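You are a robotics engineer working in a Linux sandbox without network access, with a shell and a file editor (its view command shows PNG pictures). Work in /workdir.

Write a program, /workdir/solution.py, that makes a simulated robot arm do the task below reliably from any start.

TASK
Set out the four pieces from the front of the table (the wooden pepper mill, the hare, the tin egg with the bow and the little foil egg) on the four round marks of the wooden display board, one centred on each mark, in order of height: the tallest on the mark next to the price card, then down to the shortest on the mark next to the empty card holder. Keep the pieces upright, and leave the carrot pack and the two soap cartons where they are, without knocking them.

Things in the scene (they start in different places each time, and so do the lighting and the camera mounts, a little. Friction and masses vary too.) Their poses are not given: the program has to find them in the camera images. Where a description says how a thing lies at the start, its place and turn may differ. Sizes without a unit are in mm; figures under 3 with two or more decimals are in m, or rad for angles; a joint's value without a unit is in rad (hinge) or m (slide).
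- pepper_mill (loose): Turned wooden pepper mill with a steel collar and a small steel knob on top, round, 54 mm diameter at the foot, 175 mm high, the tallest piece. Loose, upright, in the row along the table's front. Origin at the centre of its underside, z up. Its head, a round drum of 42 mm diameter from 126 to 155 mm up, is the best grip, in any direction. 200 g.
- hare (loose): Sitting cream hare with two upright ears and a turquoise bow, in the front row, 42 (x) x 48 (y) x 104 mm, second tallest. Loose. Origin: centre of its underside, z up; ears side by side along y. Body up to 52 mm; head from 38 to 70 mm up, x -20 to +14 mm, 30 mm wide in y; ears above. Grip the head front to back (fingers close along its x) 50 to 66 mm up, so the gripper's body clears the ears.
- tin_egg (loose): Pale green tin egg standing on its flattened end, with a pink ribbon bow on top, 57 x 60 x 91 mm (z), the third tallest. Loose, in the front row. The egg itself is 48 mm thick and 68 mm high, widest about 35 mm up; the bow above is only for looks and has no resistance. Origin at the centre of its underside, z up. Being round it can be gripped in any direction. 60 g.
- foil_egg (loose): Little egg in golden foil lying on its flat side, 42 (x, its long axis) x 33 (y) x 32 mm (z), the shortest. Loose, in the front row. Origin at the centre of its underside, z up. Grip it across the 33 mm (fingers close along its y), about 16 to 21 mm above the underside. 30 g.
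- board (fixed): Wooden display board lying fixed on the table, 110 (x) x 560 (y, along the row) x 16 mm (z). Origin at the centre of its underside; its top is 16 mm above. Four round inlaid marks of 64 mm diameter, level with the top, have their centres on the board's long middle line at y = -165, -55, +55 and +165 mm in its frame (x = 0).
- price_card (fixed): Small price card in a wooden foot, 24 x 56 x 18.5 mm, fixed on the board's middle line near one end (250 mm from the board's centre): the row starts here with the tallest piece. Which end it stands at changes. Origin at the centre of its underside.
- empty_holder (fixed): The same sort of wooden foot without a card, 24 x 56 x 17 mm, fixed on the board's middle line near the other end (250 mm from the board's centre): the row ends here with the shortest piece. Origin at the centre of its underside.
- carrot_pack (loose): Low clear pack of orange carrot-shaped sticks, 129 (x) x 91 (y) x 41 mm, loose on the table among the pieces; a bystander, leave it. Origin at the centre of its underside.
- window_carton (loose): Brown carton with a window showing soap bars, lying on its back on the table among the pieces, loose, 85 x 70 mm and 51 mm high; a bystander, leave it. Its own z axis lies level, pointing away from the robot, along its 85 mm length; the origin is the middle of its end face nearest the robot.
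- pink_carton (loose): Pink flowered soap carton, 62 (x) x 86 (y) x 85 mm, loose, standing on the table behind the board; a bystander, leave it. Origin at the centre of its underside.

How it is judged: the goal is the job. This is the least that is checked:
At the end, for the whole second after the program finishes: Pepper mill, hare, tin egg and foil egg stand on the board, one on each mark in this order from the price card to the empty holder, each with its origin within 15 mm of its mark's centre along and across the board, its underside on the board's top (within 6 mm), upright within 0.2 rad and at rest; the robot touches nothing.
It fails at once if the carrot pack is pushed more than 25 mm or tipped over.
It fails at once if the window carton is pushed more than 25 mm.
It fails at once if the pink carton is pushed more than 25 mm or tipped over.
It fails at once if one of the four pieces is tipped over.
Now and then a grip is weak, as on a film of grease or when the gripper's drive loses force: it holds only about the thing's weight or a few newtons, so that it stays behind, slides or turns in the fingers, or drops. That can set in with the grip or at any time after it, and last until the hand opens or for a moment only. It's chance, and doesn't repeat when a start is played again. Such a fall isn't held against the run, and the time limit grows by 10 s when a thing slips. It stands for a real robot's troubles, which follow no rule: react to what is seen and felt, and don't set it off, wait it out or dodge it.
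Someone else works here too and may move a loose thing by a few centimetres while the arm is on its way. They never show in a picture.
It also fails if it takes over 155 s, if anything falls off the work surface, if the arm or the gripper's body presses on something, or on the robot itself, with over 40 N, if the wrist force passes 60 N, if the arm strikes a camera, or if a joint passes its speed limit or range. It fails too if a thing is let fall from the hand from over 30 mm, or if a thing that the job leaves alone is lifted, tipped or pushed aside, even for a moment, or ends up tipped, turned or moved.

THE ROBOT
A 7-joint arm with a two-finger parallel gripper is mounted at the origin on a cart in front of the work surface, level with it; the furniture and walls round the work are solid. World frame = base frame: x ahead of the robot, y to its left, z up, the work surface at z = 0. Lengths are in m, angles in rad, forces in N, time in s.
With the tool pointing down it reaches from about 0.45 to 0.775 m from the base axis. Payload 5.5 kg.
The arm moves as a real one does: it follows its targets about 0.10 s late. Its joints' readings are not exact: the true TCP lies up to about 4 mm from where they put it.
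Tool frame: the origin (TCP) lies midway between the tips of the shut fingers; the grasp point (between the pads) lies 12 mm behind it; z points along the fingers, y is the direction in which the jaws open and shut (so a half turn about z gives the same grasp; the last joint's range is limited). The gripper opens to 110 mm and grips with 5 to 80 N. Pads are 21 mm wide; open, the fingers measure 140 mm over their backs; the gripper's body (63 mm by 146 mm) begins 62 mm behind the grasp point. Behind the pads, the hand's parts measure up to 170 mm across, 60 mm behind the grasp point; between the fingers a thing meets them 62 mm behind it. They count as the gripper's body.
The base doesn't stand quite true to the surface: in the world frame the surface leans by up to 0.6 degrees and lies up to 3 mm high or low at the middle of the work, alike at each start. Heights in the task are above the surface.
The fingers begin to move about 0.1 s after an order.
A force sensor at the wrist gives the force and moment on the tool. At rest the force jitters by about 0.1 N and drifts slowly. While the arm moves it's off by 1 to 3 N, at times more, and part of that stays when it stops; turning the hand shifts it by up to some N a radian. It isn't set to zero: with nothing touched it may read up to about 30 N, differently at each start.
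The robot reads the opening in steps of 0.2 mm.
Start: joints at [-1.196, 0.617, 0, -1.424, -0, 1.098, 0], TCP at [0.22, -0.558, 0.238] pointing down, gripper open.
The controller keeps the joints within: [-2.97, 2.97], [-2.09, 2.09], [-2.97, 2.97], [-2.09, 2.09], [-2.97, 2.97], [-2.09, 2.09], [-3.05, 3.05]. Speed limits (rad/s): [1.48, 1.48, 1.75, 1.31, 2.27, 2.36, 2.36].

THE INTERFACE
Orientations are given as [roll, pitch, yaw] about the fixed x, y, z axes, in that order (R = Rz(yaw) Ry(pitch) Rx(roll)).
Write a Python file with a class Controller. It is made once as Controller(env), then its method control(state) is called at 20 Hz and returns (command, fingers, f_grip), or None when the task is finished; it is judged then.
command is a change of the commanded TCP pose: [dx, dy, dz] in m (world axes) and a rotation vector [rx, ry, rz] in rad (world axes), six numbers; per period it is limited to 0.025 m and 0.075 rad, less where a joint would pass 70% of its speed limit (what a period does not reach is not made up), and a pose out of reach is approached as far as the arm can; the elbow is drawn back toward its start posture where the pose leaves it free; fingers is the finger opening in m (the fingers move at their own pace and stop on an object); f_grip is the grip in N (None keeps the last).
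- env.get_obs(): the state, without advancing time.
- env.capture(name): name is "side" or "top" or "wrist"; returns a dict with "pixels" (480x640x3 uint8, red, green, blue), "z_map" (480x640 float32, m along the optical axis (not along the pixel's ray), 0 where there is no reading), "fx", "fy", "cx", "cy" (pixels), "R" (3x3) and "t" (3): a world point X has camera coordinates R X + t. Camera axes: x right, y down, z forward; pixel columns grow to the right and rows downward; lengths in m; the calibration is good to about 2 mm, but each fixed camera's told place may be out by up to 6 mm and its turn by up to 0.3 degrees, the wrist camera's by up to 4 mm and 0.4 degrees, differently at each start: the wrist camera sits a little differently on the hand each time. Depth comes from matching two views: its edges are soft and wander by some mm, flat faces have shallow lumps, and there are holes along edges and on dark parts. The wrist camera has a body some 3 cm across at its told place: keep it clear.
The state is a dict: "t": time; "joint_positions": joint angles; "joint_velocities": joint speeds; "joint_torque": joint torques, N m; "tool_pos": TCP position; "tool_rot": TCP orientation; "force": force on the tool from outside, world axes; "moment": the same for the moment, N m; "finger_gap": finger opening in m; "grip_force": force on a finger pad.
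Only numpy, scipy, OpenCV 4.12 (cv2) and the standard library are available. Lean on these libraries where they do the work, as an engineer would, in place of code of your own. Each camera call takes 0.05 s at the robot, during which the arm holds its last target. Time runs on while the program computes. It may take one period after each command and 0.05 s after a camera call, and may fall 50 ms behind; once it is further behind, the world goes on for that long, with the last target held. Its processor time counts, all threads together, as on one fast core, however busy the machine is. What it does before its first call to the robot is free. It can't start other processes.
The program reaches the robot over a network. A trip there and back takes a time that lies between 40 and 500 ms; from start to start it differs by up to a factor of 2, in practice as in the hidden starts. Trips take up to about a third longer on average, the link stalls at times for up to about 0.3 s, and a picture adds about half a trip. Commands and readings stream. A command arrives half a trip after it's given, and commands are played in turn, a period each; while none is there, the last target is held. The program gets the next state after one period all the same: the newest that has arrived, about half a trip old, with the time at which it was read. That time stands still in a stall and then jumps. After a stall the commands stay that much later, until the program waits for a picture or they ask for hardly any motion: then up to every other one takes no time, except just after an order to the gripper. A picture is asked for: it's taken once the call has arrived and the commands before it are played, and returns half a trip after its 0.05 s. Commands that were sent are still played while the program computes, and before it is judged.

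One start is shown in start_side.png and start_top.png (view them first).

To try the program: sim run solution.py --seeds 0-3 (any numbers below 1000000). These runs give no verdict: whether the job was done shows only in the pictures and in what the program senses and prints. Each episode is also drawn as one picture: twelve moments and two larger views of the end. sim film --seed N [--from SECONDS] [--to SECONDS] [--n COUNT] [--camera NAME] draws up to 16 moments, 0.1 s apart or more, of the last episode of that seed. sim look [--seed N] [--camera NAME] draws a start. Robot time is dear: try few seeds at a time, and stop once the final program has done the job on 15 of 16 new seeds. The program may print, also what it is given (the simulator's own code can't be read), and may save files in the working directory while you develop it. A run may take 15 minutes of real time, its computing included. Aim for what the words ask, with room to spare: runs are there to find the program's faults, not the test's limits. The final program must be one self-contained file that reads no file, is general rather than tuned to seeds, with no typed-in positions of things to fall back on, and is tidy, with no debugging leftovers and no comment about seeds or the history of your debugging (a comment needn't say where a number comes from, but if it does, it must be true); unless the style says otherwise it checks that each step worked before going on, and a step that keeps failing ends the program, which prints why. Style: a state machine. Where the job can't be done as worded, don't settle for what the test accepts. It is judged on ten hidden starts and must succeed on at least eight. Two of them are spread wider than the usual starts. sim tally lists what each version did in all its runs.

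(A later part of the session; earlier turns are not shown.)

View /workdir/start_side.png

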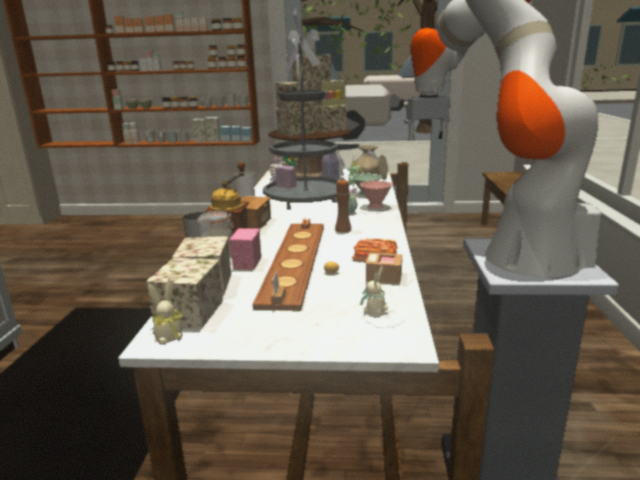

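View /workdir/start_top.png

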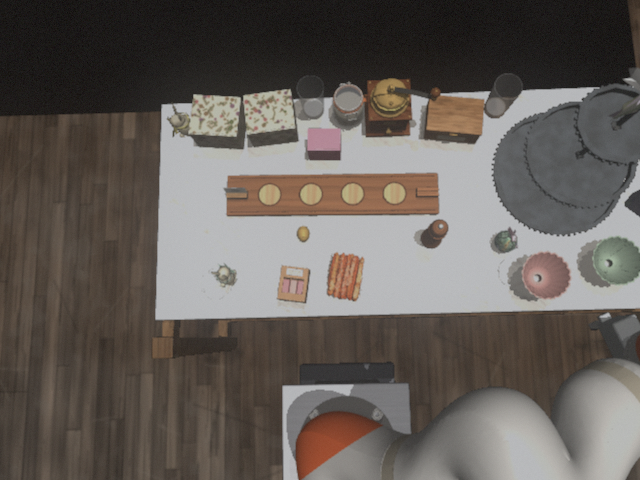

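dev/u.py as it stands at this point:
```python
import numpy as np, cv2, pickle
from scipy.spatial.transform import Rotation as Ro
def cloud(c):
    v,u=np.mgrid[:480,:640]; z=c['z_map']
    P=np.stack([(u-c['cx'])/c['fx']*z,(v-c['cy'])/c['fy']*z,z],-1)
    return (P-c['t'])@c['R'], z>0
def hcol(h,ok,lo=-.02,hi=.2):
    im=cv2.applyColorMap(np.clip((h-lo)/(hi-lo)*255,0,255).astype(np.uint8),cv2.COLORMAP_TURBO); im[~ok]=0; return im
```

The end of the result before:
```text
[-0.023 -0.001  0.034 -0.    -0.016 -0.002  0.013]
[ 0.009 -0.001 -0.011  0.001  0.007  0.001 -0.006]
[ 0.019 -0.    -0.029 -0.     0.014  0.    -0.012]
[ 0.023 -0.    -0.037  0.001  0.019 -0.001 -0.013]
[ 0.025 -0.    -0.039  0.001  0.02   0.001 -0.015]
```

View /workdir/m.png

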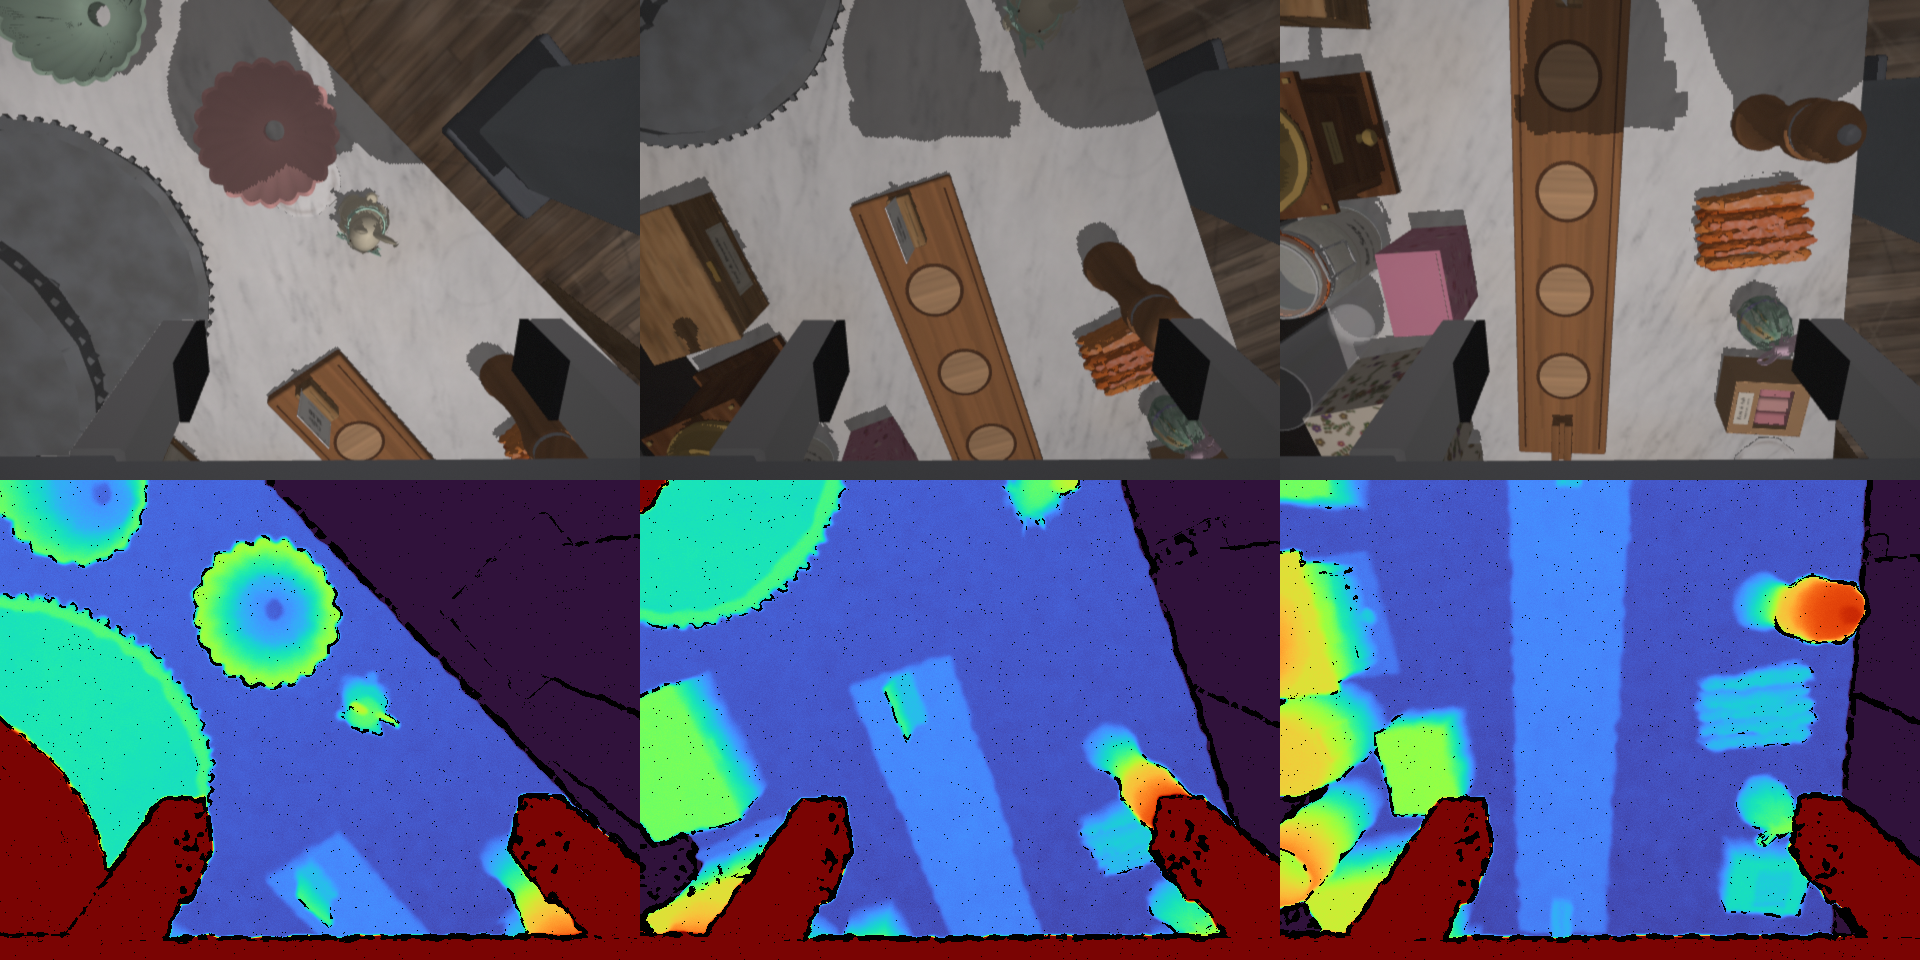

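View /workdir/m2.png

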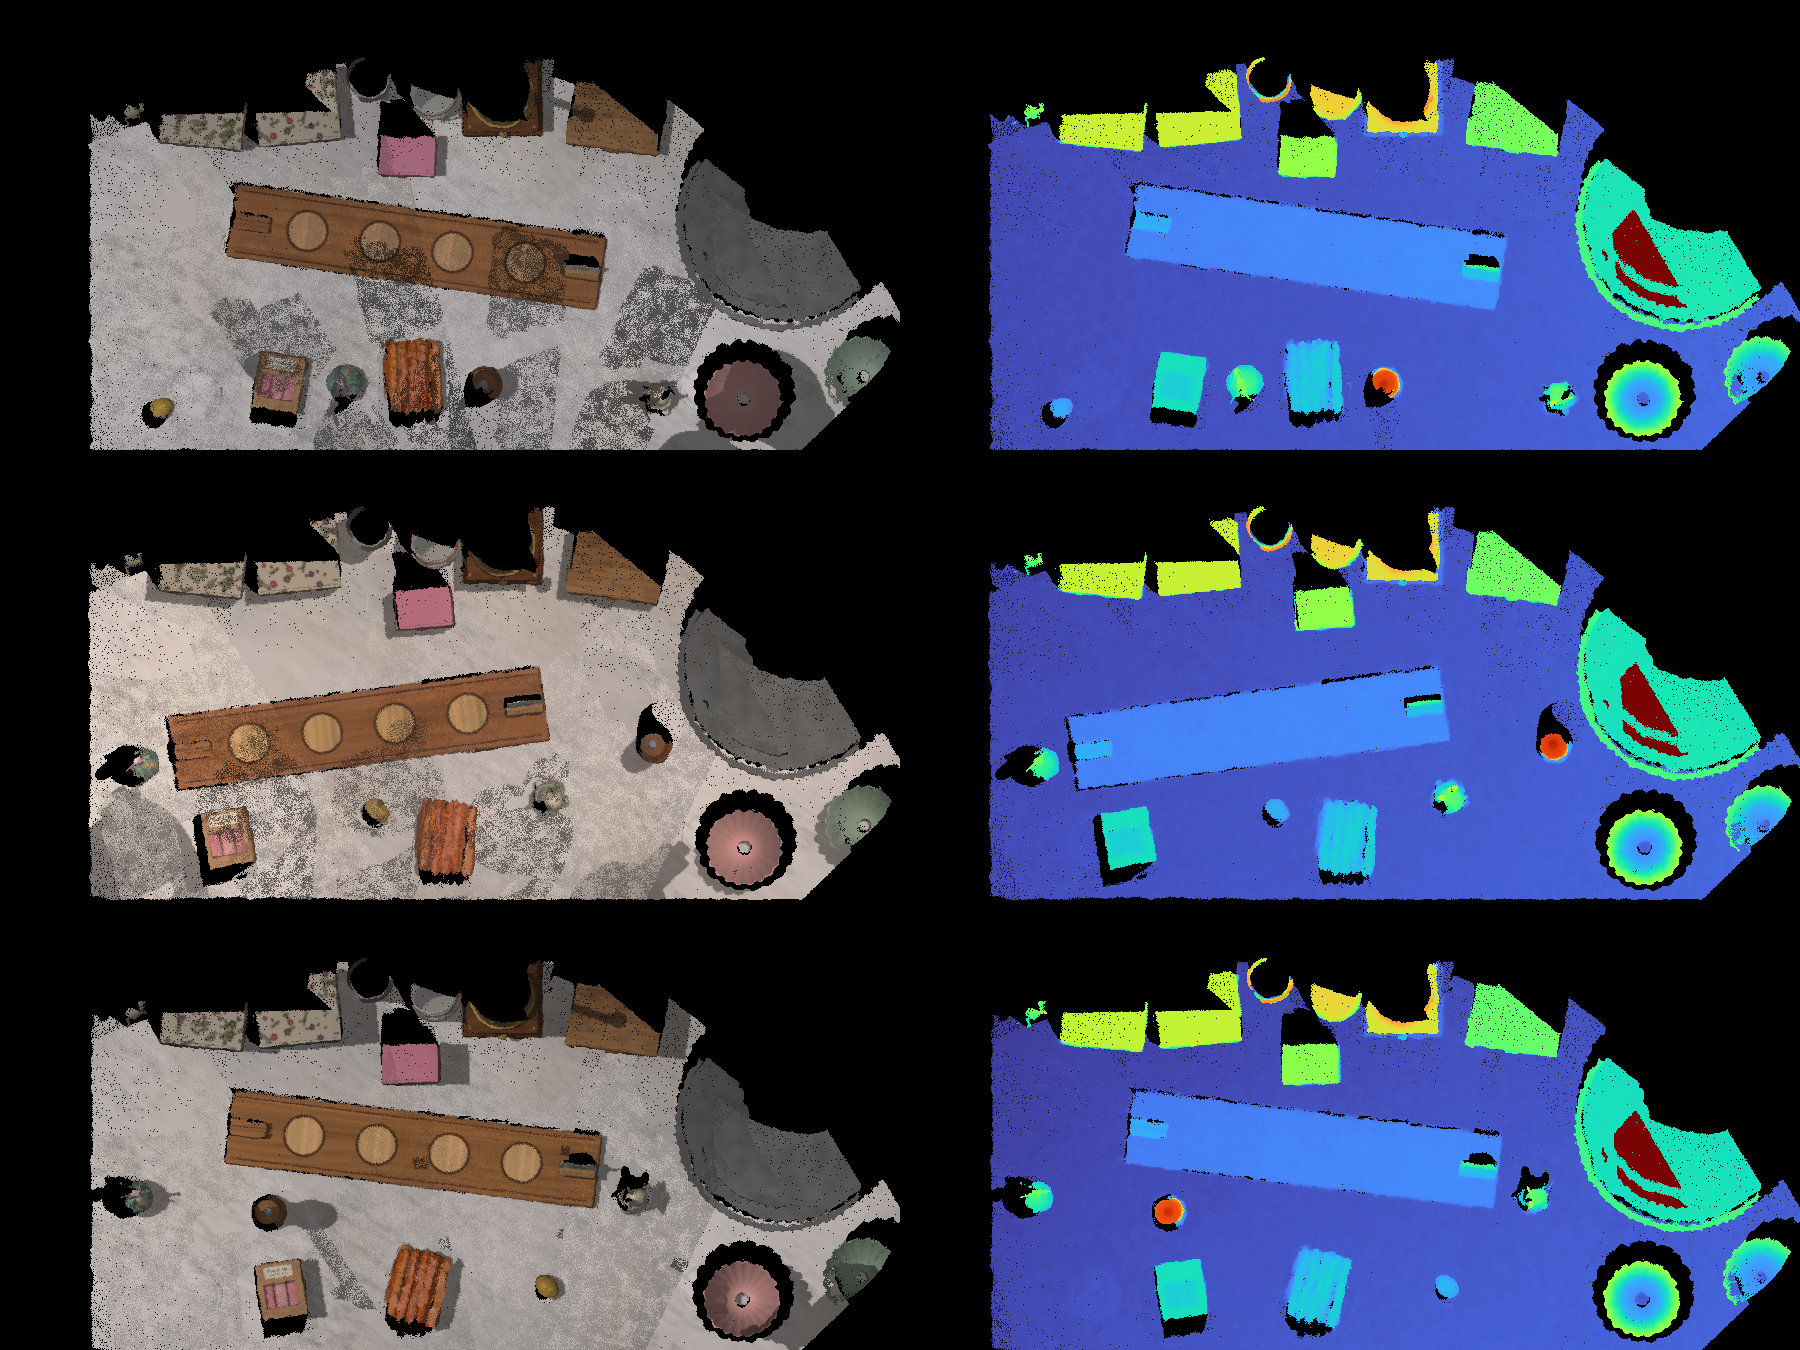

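```bash
cd /workdir/dev; cat > a1.py <<'E'
from u import *
from scipy import ndimage as ni
np.set_printoptions(precision=4,suppress=True,linewidth=200)
crops=[]
for s in range(6):
    d=pickle.load(open(f'../data/sweep{s}.pkl','rb'))
    print('seed',s)
    for c,st in [d['w0']]+d['views'][:2]:
        Rt=Ro.from_euler('xyz',st['tool_rot']).as_matrix()
        P,ok=cloud(c); T=(P-st['tool_pos'])@Rt
        Q=T[ok&(c['z_map']<.2)]; g=st['finger_gap']/2
        r=[]
        for sg in (1,-1):
            y=Q[:,1]*sg
            pad=(abs(y-g)<.008)&(abs(Q[:,0])<.005)&(Q[:,2]>-.02)&(Q[:,2]<-.008)
            y0=np.median(y[pad])
            fr=(y>y0+.004)&(y<y0+.010)&(Q[:,2]>-.05)&(Q[:,2]<-.012)&(abs(Q[:,0]+.01)<.008)
            # dark pixels: top of the pad
            col=c['pixels'][ok&(c['z_map']<.2)].max(1)
            dk=(abs(y-y0)<.003)&(abs(Q[:,0])<.008)&(Q[:,2]>-.04)&(Q[:,2]<.01)
            thr=(np.median(col[pad])+np.median(col[(abs(y-y0-.003)<.003)&(abs(Q[:,0])<.005)&(Q[:,2]<-.035)&(Q[:,2]>-.045)]))/2
            zz=Q[dk&(col<thr),2]
            r+=[sg*y0,np.median(Q[fr,0]),*np.percentile(zz,[5,98])]
        r=np.array(r)*1e3
        print(r.round(1),'dy %.1f w %.1f'%((r[0]+r[4])/2,r[0]-r[4]))
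    for c,st in d['views']:
        P,ok=cloud(c); Q=P[::4,::4][ok[::4,::4]]; Q=Q[abs(Q[:,2])<.015]
        w=np.ones(len(Q),bool); A=np.c_[Q[:,0]-.6,Q[:,1],np.ones(len(Q))]
        for t in (.008,.004,.002,.002):
            p=np.linalg.lstsq(A[w],Q[w,2])[0]; w=abs(A@p-Q[:,2])<t
        print('   plane',p*1e3,np.std((A@p-Q[:,2])[w])*1e3)
E
python3 a1.py
```

```text
seed 0
[ 52.   -8.  -27.7  -3.2 -58.4  -8.1 -27.   -1.9] dy -3.2 w 110.5
[ 51.7  -8.  -27.6  -2.5 -58.2  -8.2 -26.9  -2.4] dy -3.2 w 109.9
[ 51.9  -8.1 -27.6  -1.7 -58.   -8.1 -26.7  -0.7] dy -3.1 w 109.8
   plane [ -3.0883 -11.3758  -1.4413] 0.8719673247160666
   plane [-1.4775 -9.6224 -0.7059] 0.8686371150287249
   plane [-0.6327 -7.4262 -0.3845] 0.8575332611374994
   plane [-1.1099 -5.6849 -0.5251] 0.8743841703868492
   plane [-2.1843 -3.9825 -1.105 ] 0.8720351083009911
seed 1
[ 56.3  -8.6 -27.1   0.3 -54.3  -8.9 -26.9  -1.7] dy 1.0 w 110.6
[ 56.2  -8.7 -27.2   1.1 -54.   -8.9 -26.9  -4.3] dy 1.1 w 110.2
[ 56.3  -8.6 -27.2   0.  -53.9  -8.9 -26.9  -1.6] dy 1.2 w 110.2
   plane [-4.625  -8.1833 -0.5213] 0.8719861481586
   plane [-4.4336 -7.1568 -0.2886] 0.8668411109865145
   plane [-4.3901 -6.6627 -0.406 ] 0.8717990348553073
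   plane [-4.9896 -6.0684 -0.6218] 0.8714065203179195
   plane [-5.6124 -5.8046 -0.901 ] 0.87327440378361
seed 2
[ 52.8  -7.4 -25.7   0.9 -57.4  -7.2 -26.   -0.9] dy -2.3 w 110.1
[ 52.2  -7.4 -25.7   1.  -57.   -7.1 -25.9  -0.6] dy -2.4 w 109.1
[ 52.5  -7.5 -25.7  -0.7 -57.   -7.  -26.   -1.2] dy -2.2 w 109.4
   plane [-9.8784 -5.9715 -1.4337] 0.8685970450307163
   plane [-9.5515 -6.7756 -1.4583] 0.8671629150019762
   plane [-9.6    -7.8444 -1.4576] 0.8688162421623168
   plane [-9.4572 -8.9376 -1.223 ] 0.8719991784450082
   plane [ -8.5831 -10.2662  -0.6894] 0.8772381048077967
seed 3
[ 53.3 -10.6 -28.3  -0.8 -57.  -10.6 -27.8  -3.1] dy -1.9 w 110.2
[ 53.  -10.5 -28.2  -1.  -56.5 -10.6 -27.7  -1.6] dy -1.8 w 109.6
[ 53.  -10.5 -28.3  -0.5 -56.5 -10.6 -27.8  -1.5] dy -1.8 w 109.5
   plane [-4.0523 -9.3425  0.2044] 0.8711902736836602
   plane [-3.2362 -7.7371  0.6892] 0.8738667522604001
   plane [-3.3538 -6.8547  0.7056] 0.8658104231202237
   plane [-3.7972 -5.8021  0.506 ] 0.8701149707242124
   plane [-4.3289 -4.9592  0.0985] 0.8694389348659486
seed 4
[ 53.1 -11.1 -24.2   2.4 -56.2 -11.3 -23.9   1. ] dy -1.6 w 109.3
[ 52.8 -11.1 -24.2   3.5 -55.9 -11.5 -23.9   1.8] dy -1.6 w 108.7
[ 52.9 -11.2 -24.3   3.1 -55.9 -11.3 -23.8   1.3] dy -1.5 w 108.8
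   plane [-5.5243 -7.7525 -1.541 ] 0.8593530027851088
   plane [-4.4627 -6.9182 -1.3464] 0.8609346357578588
   plane [-4.9623 -6.2973 -1.4486] 0.8662658426475199
   plane [-5.2383 -6.0537 -1.6746] 0.8708985534623407
   plane [-6.1165 -5.4056 -2.1338] 0.878061908817211
seed 5
[ 52.2 -13.3 -24.9   2.  -57.6 -12.9 -24.8   0.9] dy -2.7 w 109.9
[ 51.8 -13.4 -24.8   2.1 -57.2 -12.9 -24.8   1. ] dy -2.7 w 109.0
[ 51.9 -13.3 -24.9   2.3 -57.3 -12.9 -25.    0.9] dy -2.7 w 109.2
   plane [-8.2064 -8.0319 -2.0241] 0.8604294575322367
   plane [-7.5106 -8.0372 -1.6878] 0.8614204541713825
   plane [-7.1578 -8.6437 -1.4938] 0.8655523311910991
   plane [-6.7004 -8.8302 -1.1557] 0.8667657037031266
   plane [-6.4696 -8.9817 -0.8316] 0.8618723032192397
```

```bash
cd /workdir/dev; cat > a2.py <<'E'
from u import *
from scipy import ndimage as ni
np.set_printoptions(precision=3,suppress=True,linewidth=200)
for s in range(6):
    d=pickle.load(open(f'../data/sweep{s}.pkl','rb'))
    print('seed',s); PP=[];CC=[]
    for c,st in d['views']:
        P,ok=cloud(c); z=c['z_map']; g=cv2.morphologyEx(np.where(ok,z,cv2.medianBlur(z,3)),cv2.MORPH_GRADIENT,np.ones((3,3)))
        ok&=(P[...,2]<.26)&(g<.008)
        Q=P[::4,::4][ok[::4,::4]]; Q=Q[abs(Q[:,2])<.015]
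        w=np.ones(len(Q),bool); A=np.c_[Q[:,:2],np.ones(len(Q))]
        for t in (.008,.004,.002,.002):
            p=np.linalg.lstsq(A[w],Q[w,2])[0]; w=abs(A@p-Q[:,2])<t
        Q=P[ok]; Q[:,2]-=Q[:,:2]@p[:2]+p[2]; col=c['pixels'][ok].astype(float)
        wh=np.median(col[abs(Q[:,2])<.003],0); col=col/wh*wh.mean()
        PP.append(Q);CC.append(col)
    P=np.vstack(PP);C=np.vstack(CC); m=P[:,2]>.021; P=P[m];C=C[m]
    ij=((P[:,:2]-P[:,:2].min(0))/.003).astype(int); G=np.zeros(ij.max(0)+1,bool); G[ij[:,0],ij[:,1]]=1
    L,n=ni.label(ni.binary_dilation(G)); l=L[ij[:,0],ij[:,1]]
    for k in range(1,n+1):
        Q=P[l==k]
        if len(Q)<100: continue
        r=cv2.minAreaRect(Q[:,:2].astype(np.float32))
        if max(r[1])<.1 and r[0][0]<.8:
            c=C[l==k]; ch=c/c.sum(1,keepdims=True)
            print(np.array(r[0]),np.sort(r[1]),len(Q),np.percentile(Q[:,2],[50,90,99.5]),np.median(ch,0),wh)
E
python3 a2.py
```

```text
seed 0
[0.254 0.456] [0.048 0.051] 1512 [0.029 0.031 0.032] [0.42  0.331 0.249] [170. 165. 162.]
[0.387 0.377] [0.03  0.033] 1052 [0.028 0.031 0.033] [0.445 0.368 0.187] [170. 165. 162.]
[0.426 0.201] [0.073 0.086] 16606 [0.05  0.052 0.054] [0.415 0.332 0.259] [170. 165. 162.]
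[ 0.403 -0.37 ] [0.043 0.047] 2469 [0.064 0.078 0.1  ] [0.353 0.342 0.305] [170. 165. 162.]
[0.425 0.102] [0.055 0.055] 8295 [0.059 0.077 0.084] [0.308 0.359 0.333] [170. 165. 162.]
[ 0.425 -0.111] [0.041 0.047] 10351 [0.123 0.163 0.176] [0.452 0.323 0.225] [170. 165. 162.]
[ 0.592 -0.251] [0.027 0.058] 2822 [0.035 0.061 0.066] [0.426 0.335 0.238] [170. 165. 162.]
[0.667 0.242] [0.031 0.057] 2396 [0.032 0.034 0.035] [0.467 0.322 0.211] [170. 165. 162.]
[0.765 0.008] [0.064 0.088] 9924 [0.085 0.087 0.088] [0.412 0.269 0.321] [170. 165. 162.]
seed 1
[0.258 0.457] [0.047 0.051] 1529 [0.029 0.03  0.032] [0.419 0.331 0.25 ] [211. 196. 185.]
[0.416 0.277] [0.073 0.09 ] 12659 [0.049 0.052 0.053] [0.405 0.33  0.272] [211. 196. 185.]
[0.46  0.054] [0.029 0.036] 1772 [0.028 0.031 0.033] [0.413 0.353 0.234] [211. 196. 185.]
[ 0.483 -0.205] [0.045 0.052] 4132 [0.06  0.075 0.097] [0.348 0.342 0.311] [211. 196. 185.]
[0.528 0.402] [0.044 0.045] 3269 [0.059 0.073 0.082] [0.309 0.36  0.332] [211. 196. 185.]
[ 0.553 -0.361] [0.042 0.044] 6552 [0.158 0.167 0.176] [0.444 0.32  0.237] [211. 196. 185.]
[0.55 0.33] [0.029 0.057] 2152 [0.032 0.034 0.035] [0.46  0.318 0.222] [211. 196. 185.]
[ 0.616 -0.165] [0.032 0.06 ] 2898 [0.035 0.061 0.066] [0.419 0.335 0.247] [211. 196. 185.]
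[ 0.762 -0.016] [0.066 0.09 ] 8941 [0.085 0.087 0.088] [0.413 0.269 0.319] [211. 196. 185.]
seed 2
[0.254 0.455] [0.048 0.048] 1470 [0.029 0.03  0.031] [0.423 0.331 0.246] [181. 173. 168.]
[0.415 0.2  ] [0.075 0.086] 16119 [0.049 0.052 0.054] [0.421 0.332 0.257] [181. 173. 168.]
[ 0.42 -0.2 ] [0.028 0.037] 2179 [0.029 0.031 0.033] [0.448 0.369 0.183] [181. 173. 168.]
[0.534 0.216] [0.044 0.047] 7490 [0.158 0.167 0.176] [0.456 0.328 0.215] [181. 173. 168.]
[0.554 0.415] [0.048 0.05 ] 3115 [0.058 0.076 0.082] [0.308 0.36  0.331] [181. 173. 168.]
[ 0.552 -0.332] [0.04  0.052] 2190 [0.063 0.072 0.096] [0.353 0.343 0.305] [181. 173. 168.]
[ 0.596 -0.245] [0.031 0.063] 2998 [0.035 0.06  0.066] [0.429 0.335 0.234] [181. 173. 168.]
[0.658 0.246] [0.031 0.058] 2788 [0.032 0.034 0.036] [0.47  0.328 0.202] [181. 173. 168.]
[0.753 0.004] [0.064 0.088] 9996 [0.085 0.087 0.088] [0.414 0.267 0.319] [181. 173. 168.]
seed 3
[0.256 0.455] [0.047 0.048] 1438 [0.029 0.03  0.032] [0.425 0.331 0.245] [221. 215. 209.]
[ 0.398 -0.29 ] [0.029 0.037] 1544 [0.028 0.031 0.033] [0.446 0.368 0.185] [221. 215. 209.]
[0.405 0.256] [0.037 0.05 ] 8519 [0.134 0.165 0.175] [0.446 0.326 0.227] [221. 215. 209.]
[0.442 0.378] [0.075 0.084] 9482 [0.049 0.052 0.053] [0.418 0.331 0.257] [221. 215. 209.]
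[0.431 0.076] [0.043 0.054] 4377 [0.048 0.072 0.096] [0.352 0.342 0.306] [221. 215. 209.]
[ 0.453 -0.184] [0.055 0.057] 6760 [0.06  0.078 0.085] [0.31  0.36  0.331] [221. 215. 209.]
[0.57  0.214] [0.031 0.062] 3517 [0.032 0.034 0.035] [0.464 0.326 0.21 ] [221. 215. 209.]
[ 0.581 -0.284] [0.031 0.061] 2997 [0.036 0.062 0.067] [0.416 0.335 0.247] [221. 215. 209.]
[0.75  0.022] [0.063 0.087] 10328 [0.085 0.087 0.088] [0.413 0.268 0.32 ] [221. 215. 209.]
seed 4
[0.257 0.452] [0.047 0.048] 1473 [0.029 0.03  0.031] [0.433 0.331 0.235] [190. 186. 190.]
[0.387 0.373] [0.071 0.085] 7358 [0.049 0.052 0.053] [0.41  0.331 0.271] [190. 186. 190.]
[0.408 0.274] [0.043 0.056] 3690 [0.059 0.076 0.084] [0.32  0.358 0.322] [190. 186. 190.]
[ 0.455 -0.309] [0.045 0.045] 6052 [0.158 0.166 0.175] [0.427 0.322 0.251] [190. 186. 190.]
[ 0.476 -0.16 ] [0.033 0.038] 2026 [0.028 0.031 0.033] [0.44  0.359 0.2  ] [190. 186. 190.]
[0.497 0.206] [0.041 0.051] 3268 [0.059 0.072 0.096] [0.358 0.342 0.3  ] [190. 186. 190.]
[ 0.571 -0.201] [0.032 0.06 ] 2902 [0.034 0.045 0.062] [0.441 0.335 0.223] [190. 186. 190.]
[0.637 0.294] [0.032 0.056] 2727 [0.032 0.034 0.035] [0.476 0.323 0.201] [190. 186. 190.]
[0.744 0.006] [0.063 0.089] 8365 [0.085 0.086 0.087] [0.395 0.282 0.322] [190. 186. 190.]
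seed 5
[0.258 0.45 ] [0.046 0.049] 1426 [0.029 0.03  0.032] [0.443 0.33  0.226] [211. 209. 213.]
[ 0.351 -0.378] [0.026 0.036] 786 [0.029 0.032 0.033] [0.465 0.366 0.169] [211. 209. 213.]
[ 0.427 -0.204] [0.043 0.053] 10214 [0.124 0.163 0.175] [0.476 0.324 0.2  ] [211. 209. 213.]
[0.42  0.283] [0.033 0.044] 2227 [0.065 0.084 0.097] [0.37  0.344 0.287] [211. 209. 213.]
[0.437 0.158] [0.046 0.057] 6366 [0.059 0.075 0.085] [0.325 0.364 0.311] [211. 209. 213.]
[0.508 0.249] [0.072 0.083] 11631 [0.05  0.052 0.053] [0.436 0.331 0.238] [211. 209. 213.]
[ 0.604 -0.221] [0.031 0.063] 2903 [0.032 0.034 0.035] [0.49  0.324 0.186] [211. 209. 213.]
[0.639 0.271] [0.028 0.059] 2660 [0.036 0.062 0.067] [0.447 0.335 0.217] [211. 209. 213.]
[0.753 0.025] [0.063 0.086] 9198 [0.085 0.086 0.088] [0.402 0.284 0.314] [211. 209. 213.]
```

```bash
cd /workdir; cat > dev/close.py <<'E'
import numpy as np, pickle
POS={83806:dict(foil=(.398,-.29,.09),tin=(.453,-.184,.13),hare=(.431,.076,.14),mill=(.405,.256,.21)),
     26730:dict(hare=(.483,-.205,.14),foil=(.46,.054,.09))}
class Controller:
    def __init__(s, env):
        s.env=env; s.g=s.run(); s.d={'views':[]}
    def control(s, st):
        s.st=st
        c=next(s.g,None)
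        return None if c is None else (c,0.11,None)
    def move(s,goal):
        goal=np.array(goal); d=goal-s.p
        T=max(1.5*np.linalg.norm(d[:3])/0.3,np.sqrt(6*np.linalg.norm(d[:3])/1.0),1.5*abs(d[3])/1.1)
        n=int(T*20)+1; u=np.linspace(0,1,n+1); w=np.diff(3*u*u-2*u**3)
        for k in w: yield np.array([*(d[:3]*k),0,0,d[3]*k])
        s.p=goal
    def run(s):
        s.p=np.r_[s.st['tool_pos'],s.st['tool_rot'][2]]
        key=int(abs(s.st['force'][0])*1e4)
        s.d['w0']=(s.env.capture('wrist'),s.st)
        for n,(x,y,z) in POS[key].items():
            az=np.arctan2(y,x)
            yaws={'hare':[1,2.3,3.6,4.9],'foil':[2,3.5],'tin':[3.5,2],'mill':[4]}[n]
            yield from s.move([x,y,.22,az+yaws[0]])
            for a in yaws:
                yield from s.move([x,y,z,az+a])
                for i in range(8): yield np.zeros(6)
                s.d['views'].append((n,s.env.capture('wrist'),s.st))
            yield from s.move([x,y,.22,az+a])
        pickle.dump(s.d,open('/workdir/data/c_%d.pkl'%key,'wb')); print(key)
E
sim run dev/close.py --seeds 3; sim run dev/close.py --seeds 1; cd dev;  python3 -c "
from u import *
V=pickle.load(open('../data/c_83806.pkl','rb'))['views']+pickle.load(open('../data/c_26730.pkl','rb'))['views']
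rows=[]
for n,c,st in V:
    P,ok=cloud(c)
    rows.append(np.vstack([c['pixels'][140:420,230:490,::-1],hcol(P[...,2],ok,-.01,.11 if n!='mill' else .18)[140:420,230:490]]))
rows.append(rows[0]*0)
cv2.imwrite('../m.png',np.vstack([np.hstack(rows[:8]),np.hstack(rows[8:16])]))
"
```

View /workdir/m.png

```text
seed 3: ran (27.15 s)
  peaks (forces smoothed over 0.04 s; joint_speed as a share of its limit): {'wrist_N': 2.83, 'joint_speed': 0.52}; upsets: ['pepper_mill was moved 25 mm at 14.1 s']
  printed:
    83806
seed 3 drawn, picture: /workdir/pics/film_9_3.png
1 run
seed 1: ran (21.87 s)
  peaks (forces smoothed over 0.04 s; joint_speed as a share of its limit): {'wrist_N': 1.75, 'joint_speed': 0.6}
  printed:
    26730
seed 1 drawn, picture: /workdir/pics/film_10_1.png
1 run
```

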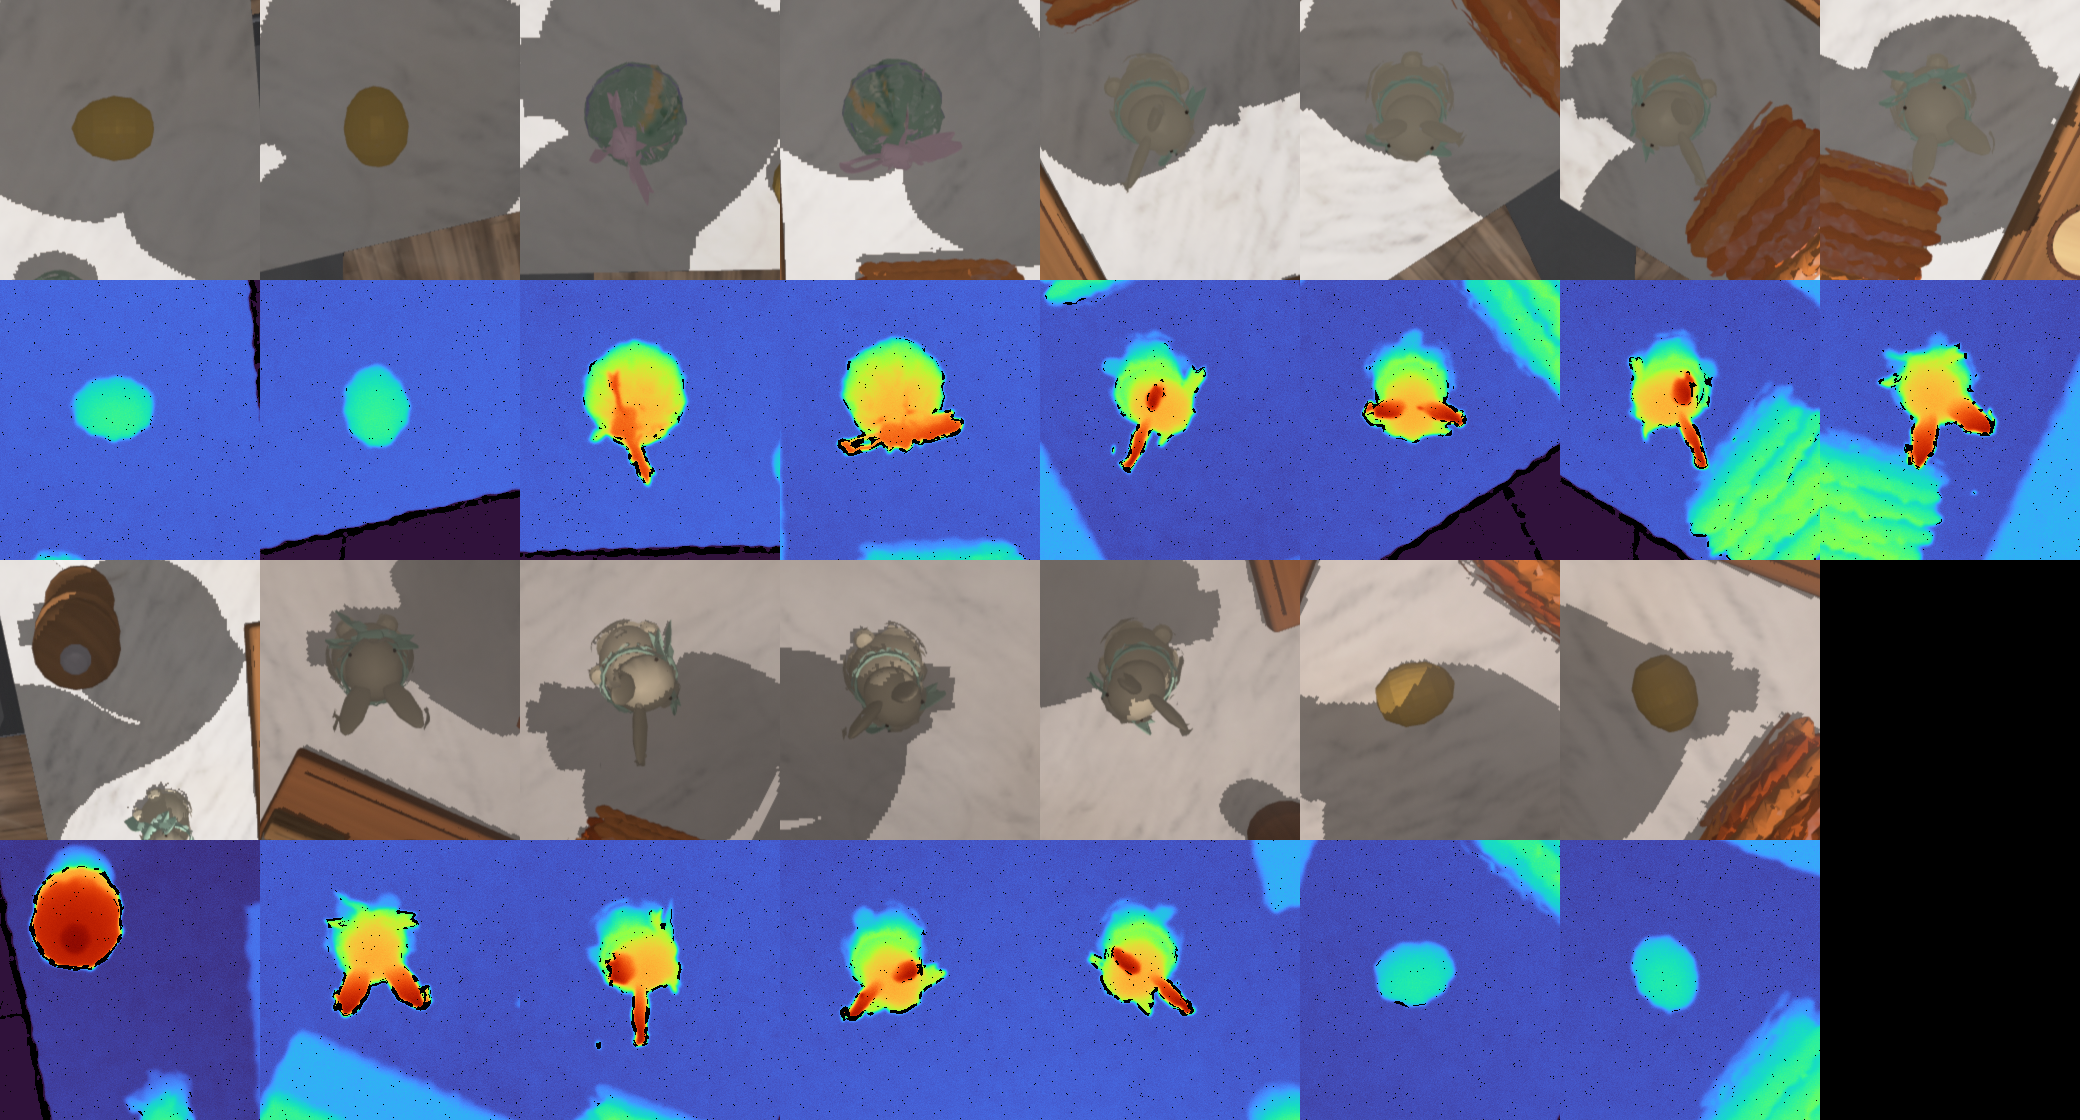

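```bash
cd /workdir/dev; cat > a3.py <<'E'
from u import *
def calib(c,st):
    Rt=Ro.from_euler('xyz',st['tool_rot']).as_matrix()
    P,ok=cloud(c); T=(P-st['tool_pos'])@Rt
    Q=T[ok&(c['z_map']<.2)]; g=st['finger_gap']/2; r=[]
    for sg in (1,-1):
        y=Q[:,1]*sg
        pad=(abs(y-g)<.008)&(abs(Q[:,0])<.005)&(Q[:,2]>-.02)&(Q[:,2]<-.008)
        y0=np.median(y[pad]); fr=(y>y0+.004)&(y<y0+.010)&(Q[:,2]>-.05)&(Q[:,2]<-.012)&(abs(Q[:,0]+.01)<.008)
        r.append([np.median(Q[fr,0])+.010,sg*y0,0])
    return np.mean(r,0)
out={}
for f in ('c_83806','c_26730'):
    d=pickle.load(open(f'../data/{f}.pkl','rb')); e=calib(*d['w0'])
    for n,c,st in d['views']:
        Rt=Ro.from_euler('xyz',st['tool_rot']).as_matrix()
        P,ok=cloud(c); P-=Rt@e; z=c['z_map']; g=cv2.morphologyEx(np.where(ok,z,cv2.medianBlur(z,3)),cv2.MORPH_GRADIENT,np.ones((3,3)))
        ok&=(g<.006)
        Q=P[::4,::4][ok[::4,::4]]; Q=Q[abs(Q[:,2])<.015]
        w=np.ones(len(Q),bool); A=np.c_[Q[:,:2],np.ones(len(Q))]
        for t in (.008,.004,.002,.002):
            p=np.linalg.lstsq(A[w],Q[w,2])[0]; w=abs(A@p-Q[:,2])<t
        Q=P[ok]; Q[:,2]-=Q[:,:2]@p[:2]+p[2]; col=c['pixels'][ok]
        Q[:,:2]-=st['tool_pos'][:2]
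        m=(np.hypot(Q[:,0],Q[:,1])<(.04 if n!='mill' else .055))&(Q[:,2]>.003)&(Q[:,2]<st['tool_pos'][2]-.01)
        out.setdefault((f,n),[]).append((Q[m],col[m]))
pickle.dump(out,open('../data/pieces.pkl','wb'))
cols=[]
for (f,n),L in out.items():
    Q=np.vstack([l[0] for l in L]); col=np.vstack([l[1] for l in L])
    if n=='hare':
        E=Q[Q[:,2]>.08][:,:2]; w,v=np.linalg.eigh(np.cov(E.T)); R=np.c_[v[:,0],[-v[1,0],v[0,0]]]; Q[:,:2]=(Q[:,:2]-E.mean(0))@R
    if n=='foil':
        E=Q[Q[:,2]>.015][:,:2]; w,v=np.linalg.eigh(np.cov(E.T)); Q[:,:2]=(Q[:,:2]-E.mean(0))@v[:,::-1]
    if n=='mill':
        Q[:,:2]-=Q[Q[:,2]>.172][:,:2].mean(0); Q[:,0]=np.hypot(Q[:,0],Q[:,1]); Q[:,2]-=.07
    ims=[]
    for a,b in ((0,2),(1,2),(0,1)):
        im=np.full((450,320,3),255,np.uint8); v0=440 if b==2 else 240
        for k in range(-110,111,10):
            cv2.line(im,(160+4*k,0),(160+4*k,500),(200,200,255) if k else (0,0,255)); cv2.line(im,(0,v0+4*k),(600,v0+4*k),(200,200,255) if k else (0,0,255))
        o=np.argsort(Q[:,2]);q=Q[o]
        u=(160+q[:,a]*4000).astype(int).clip(0,319); v=(v0-q[:,b]*4000).astype(int).clip(0,449)
        im[v,u]=col[o][:,::-1] if b==2 else hcol(q[None,:,2],np.ones((1,len(q)),bool),0,.11)[0]; ims.append(im)
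    cols.append(np.vstack(ims))
cv2.imwrite('../m.png',np.hstack(cols))
E
python3 a3.py
```

View /workdir/m.png

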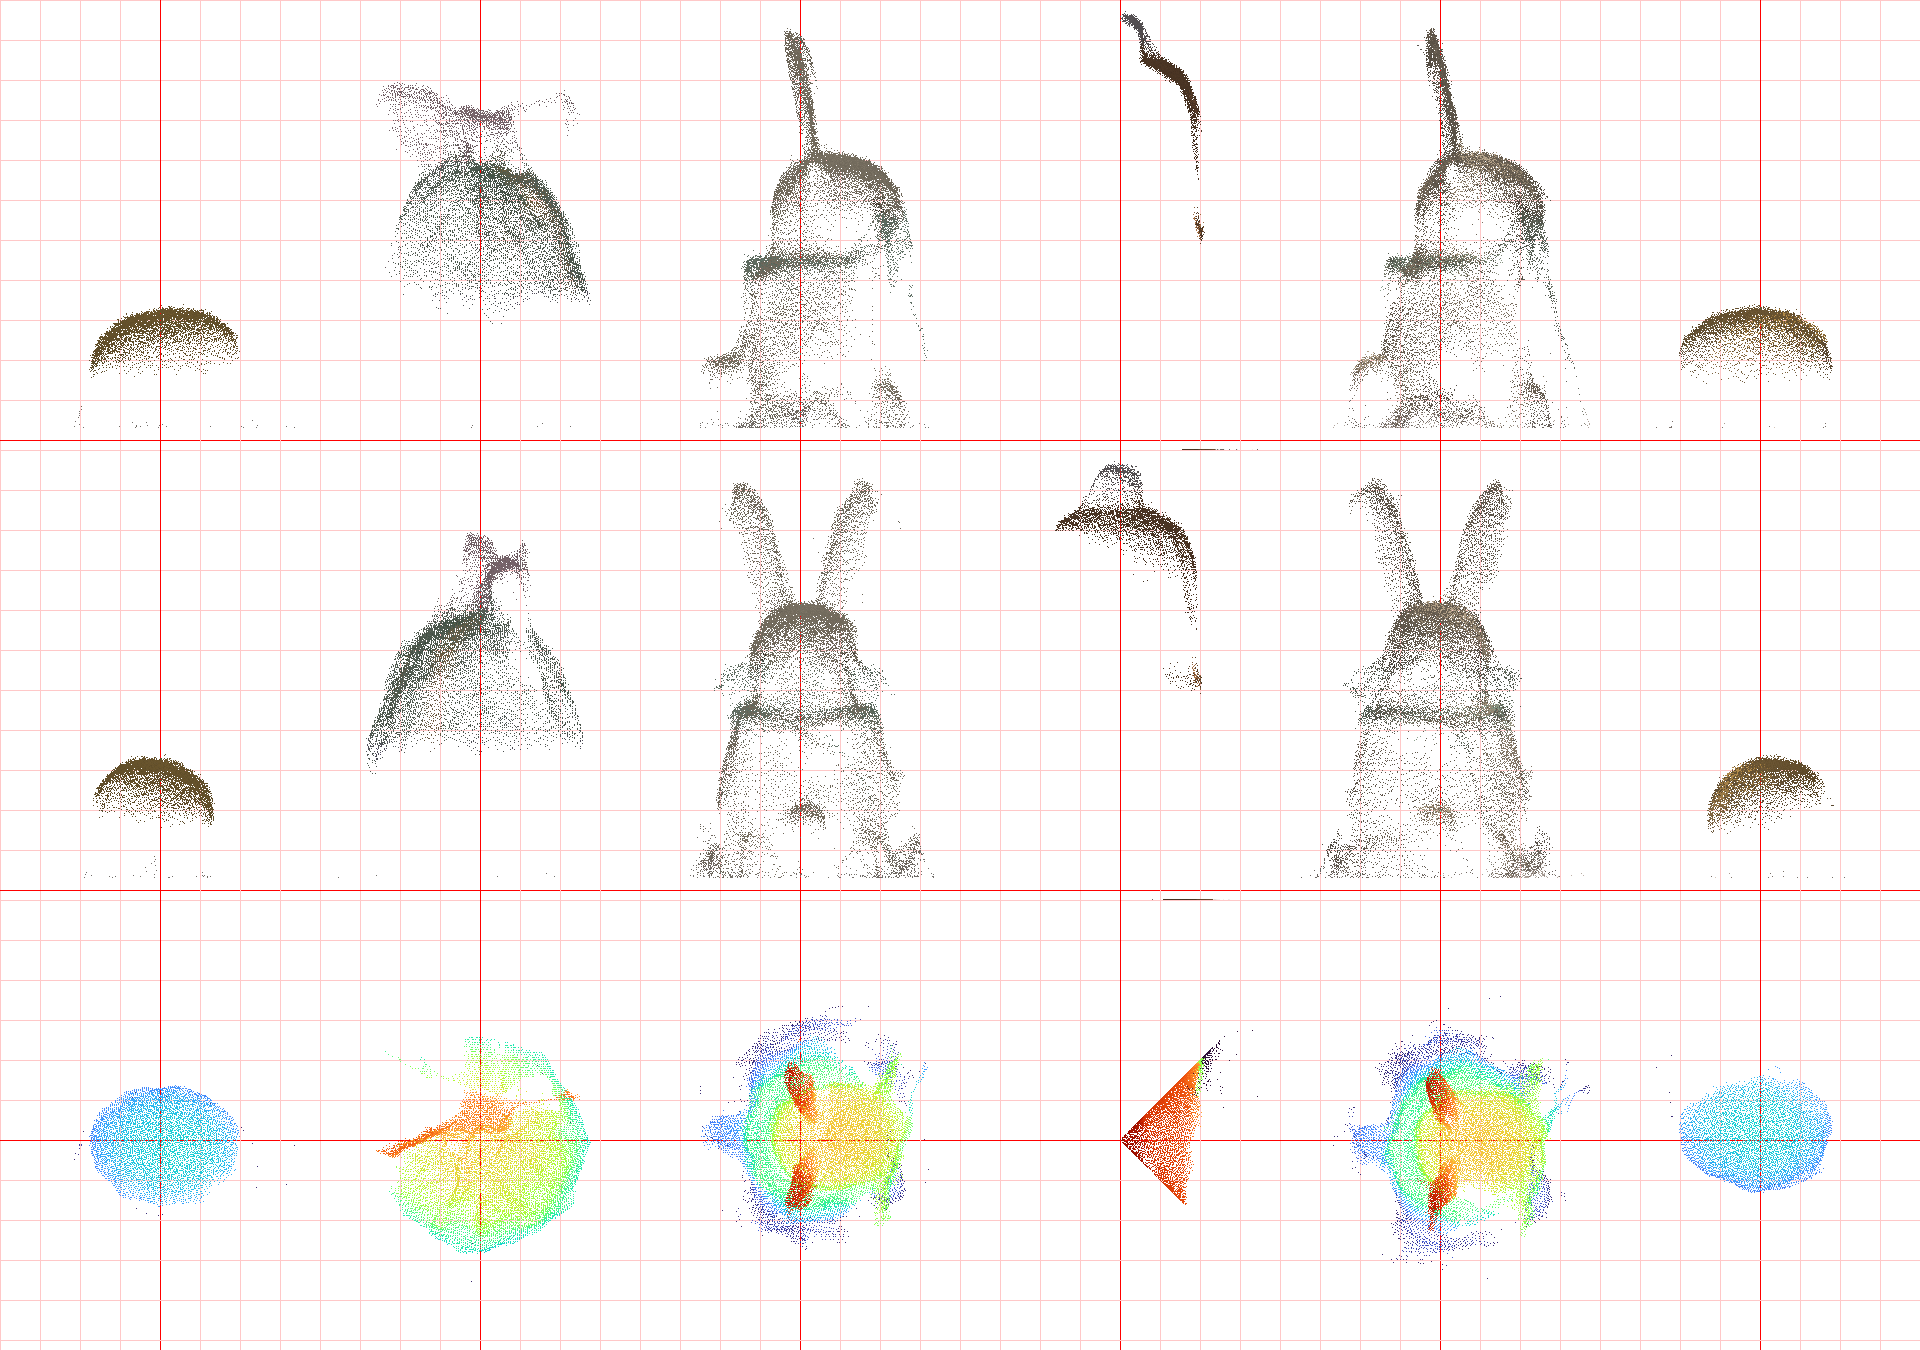

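```bash
cd /workdir/dev; cat > a4.py <<'E'
from u import *
from scipy.optimize import least_squares
im=np.full((760,900,3),255,np.uint8)
for k in range(0,190,10): cv2.line(im,(0,750-4*k),(900,750-4*k),(200,200,255))
for k in range(0,900,40): cv2.line(im,(k,0),(k,760),(200,200,255))
for off,L in ((0,((0,(.425,-.111)),(3,(.405,.256)),(5,(.427,-.204)))),(320,((0,(.425,.102)),(3,(.453,-.184)),(5,(.437,.158))))):
  for s,xy in L:
    d=pickle.load(open(f'../data/sweep{s}.pkl','rb')); PP=[]
    for c,st in d['views']:
        P,ok=cloud(c); z=c['z_map']; g=cv2.morphologyEx(np.where(ok,z,cv2.medianBlur(z,3)),cv2.MORPH_GRADIENT,np.ones((3,3)))
        ok&=(P[...,2]<.26)&(g<.007); Q=P[ok]; Q[:,2]+=.001
        PP.append(Q[(np.hypot(*(Q[:,:2]-xy).T)<.04)&(Q[:,2]>.003)])
    Q=np.vstack(PP)
    if off==0: c=Q[Q[:,2]>.171,:2].mean(0)
    else:
        q=Q[(Q[:,2]>.025)&(Q[:,2]<.045),:2]; c=least_squares(lambda p:np.hypot(*(q-p[:2]).T)-p[2],[*xy,.025],loss='cauchy',f_scale=.001).x; print(c); c=c[:2]
    r=np.hypot(*(Q[:,:2]-c).T)
    im[(750-Q[:,2]*4000).astype(int),(off+r*4000).astype(int)]=(0,0,0)
cv2.imwrite('../m.png',im)
E
python3 a4.py
```

View /workdir/m.png

View /workdir/pics/film_9_3.png

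```text
[0.4246902  0.1026832  0.02530268]
[ 0.45223745 -0.18462414  0.02613886]
[0.43276627 0.16108616 0.02615506]
```

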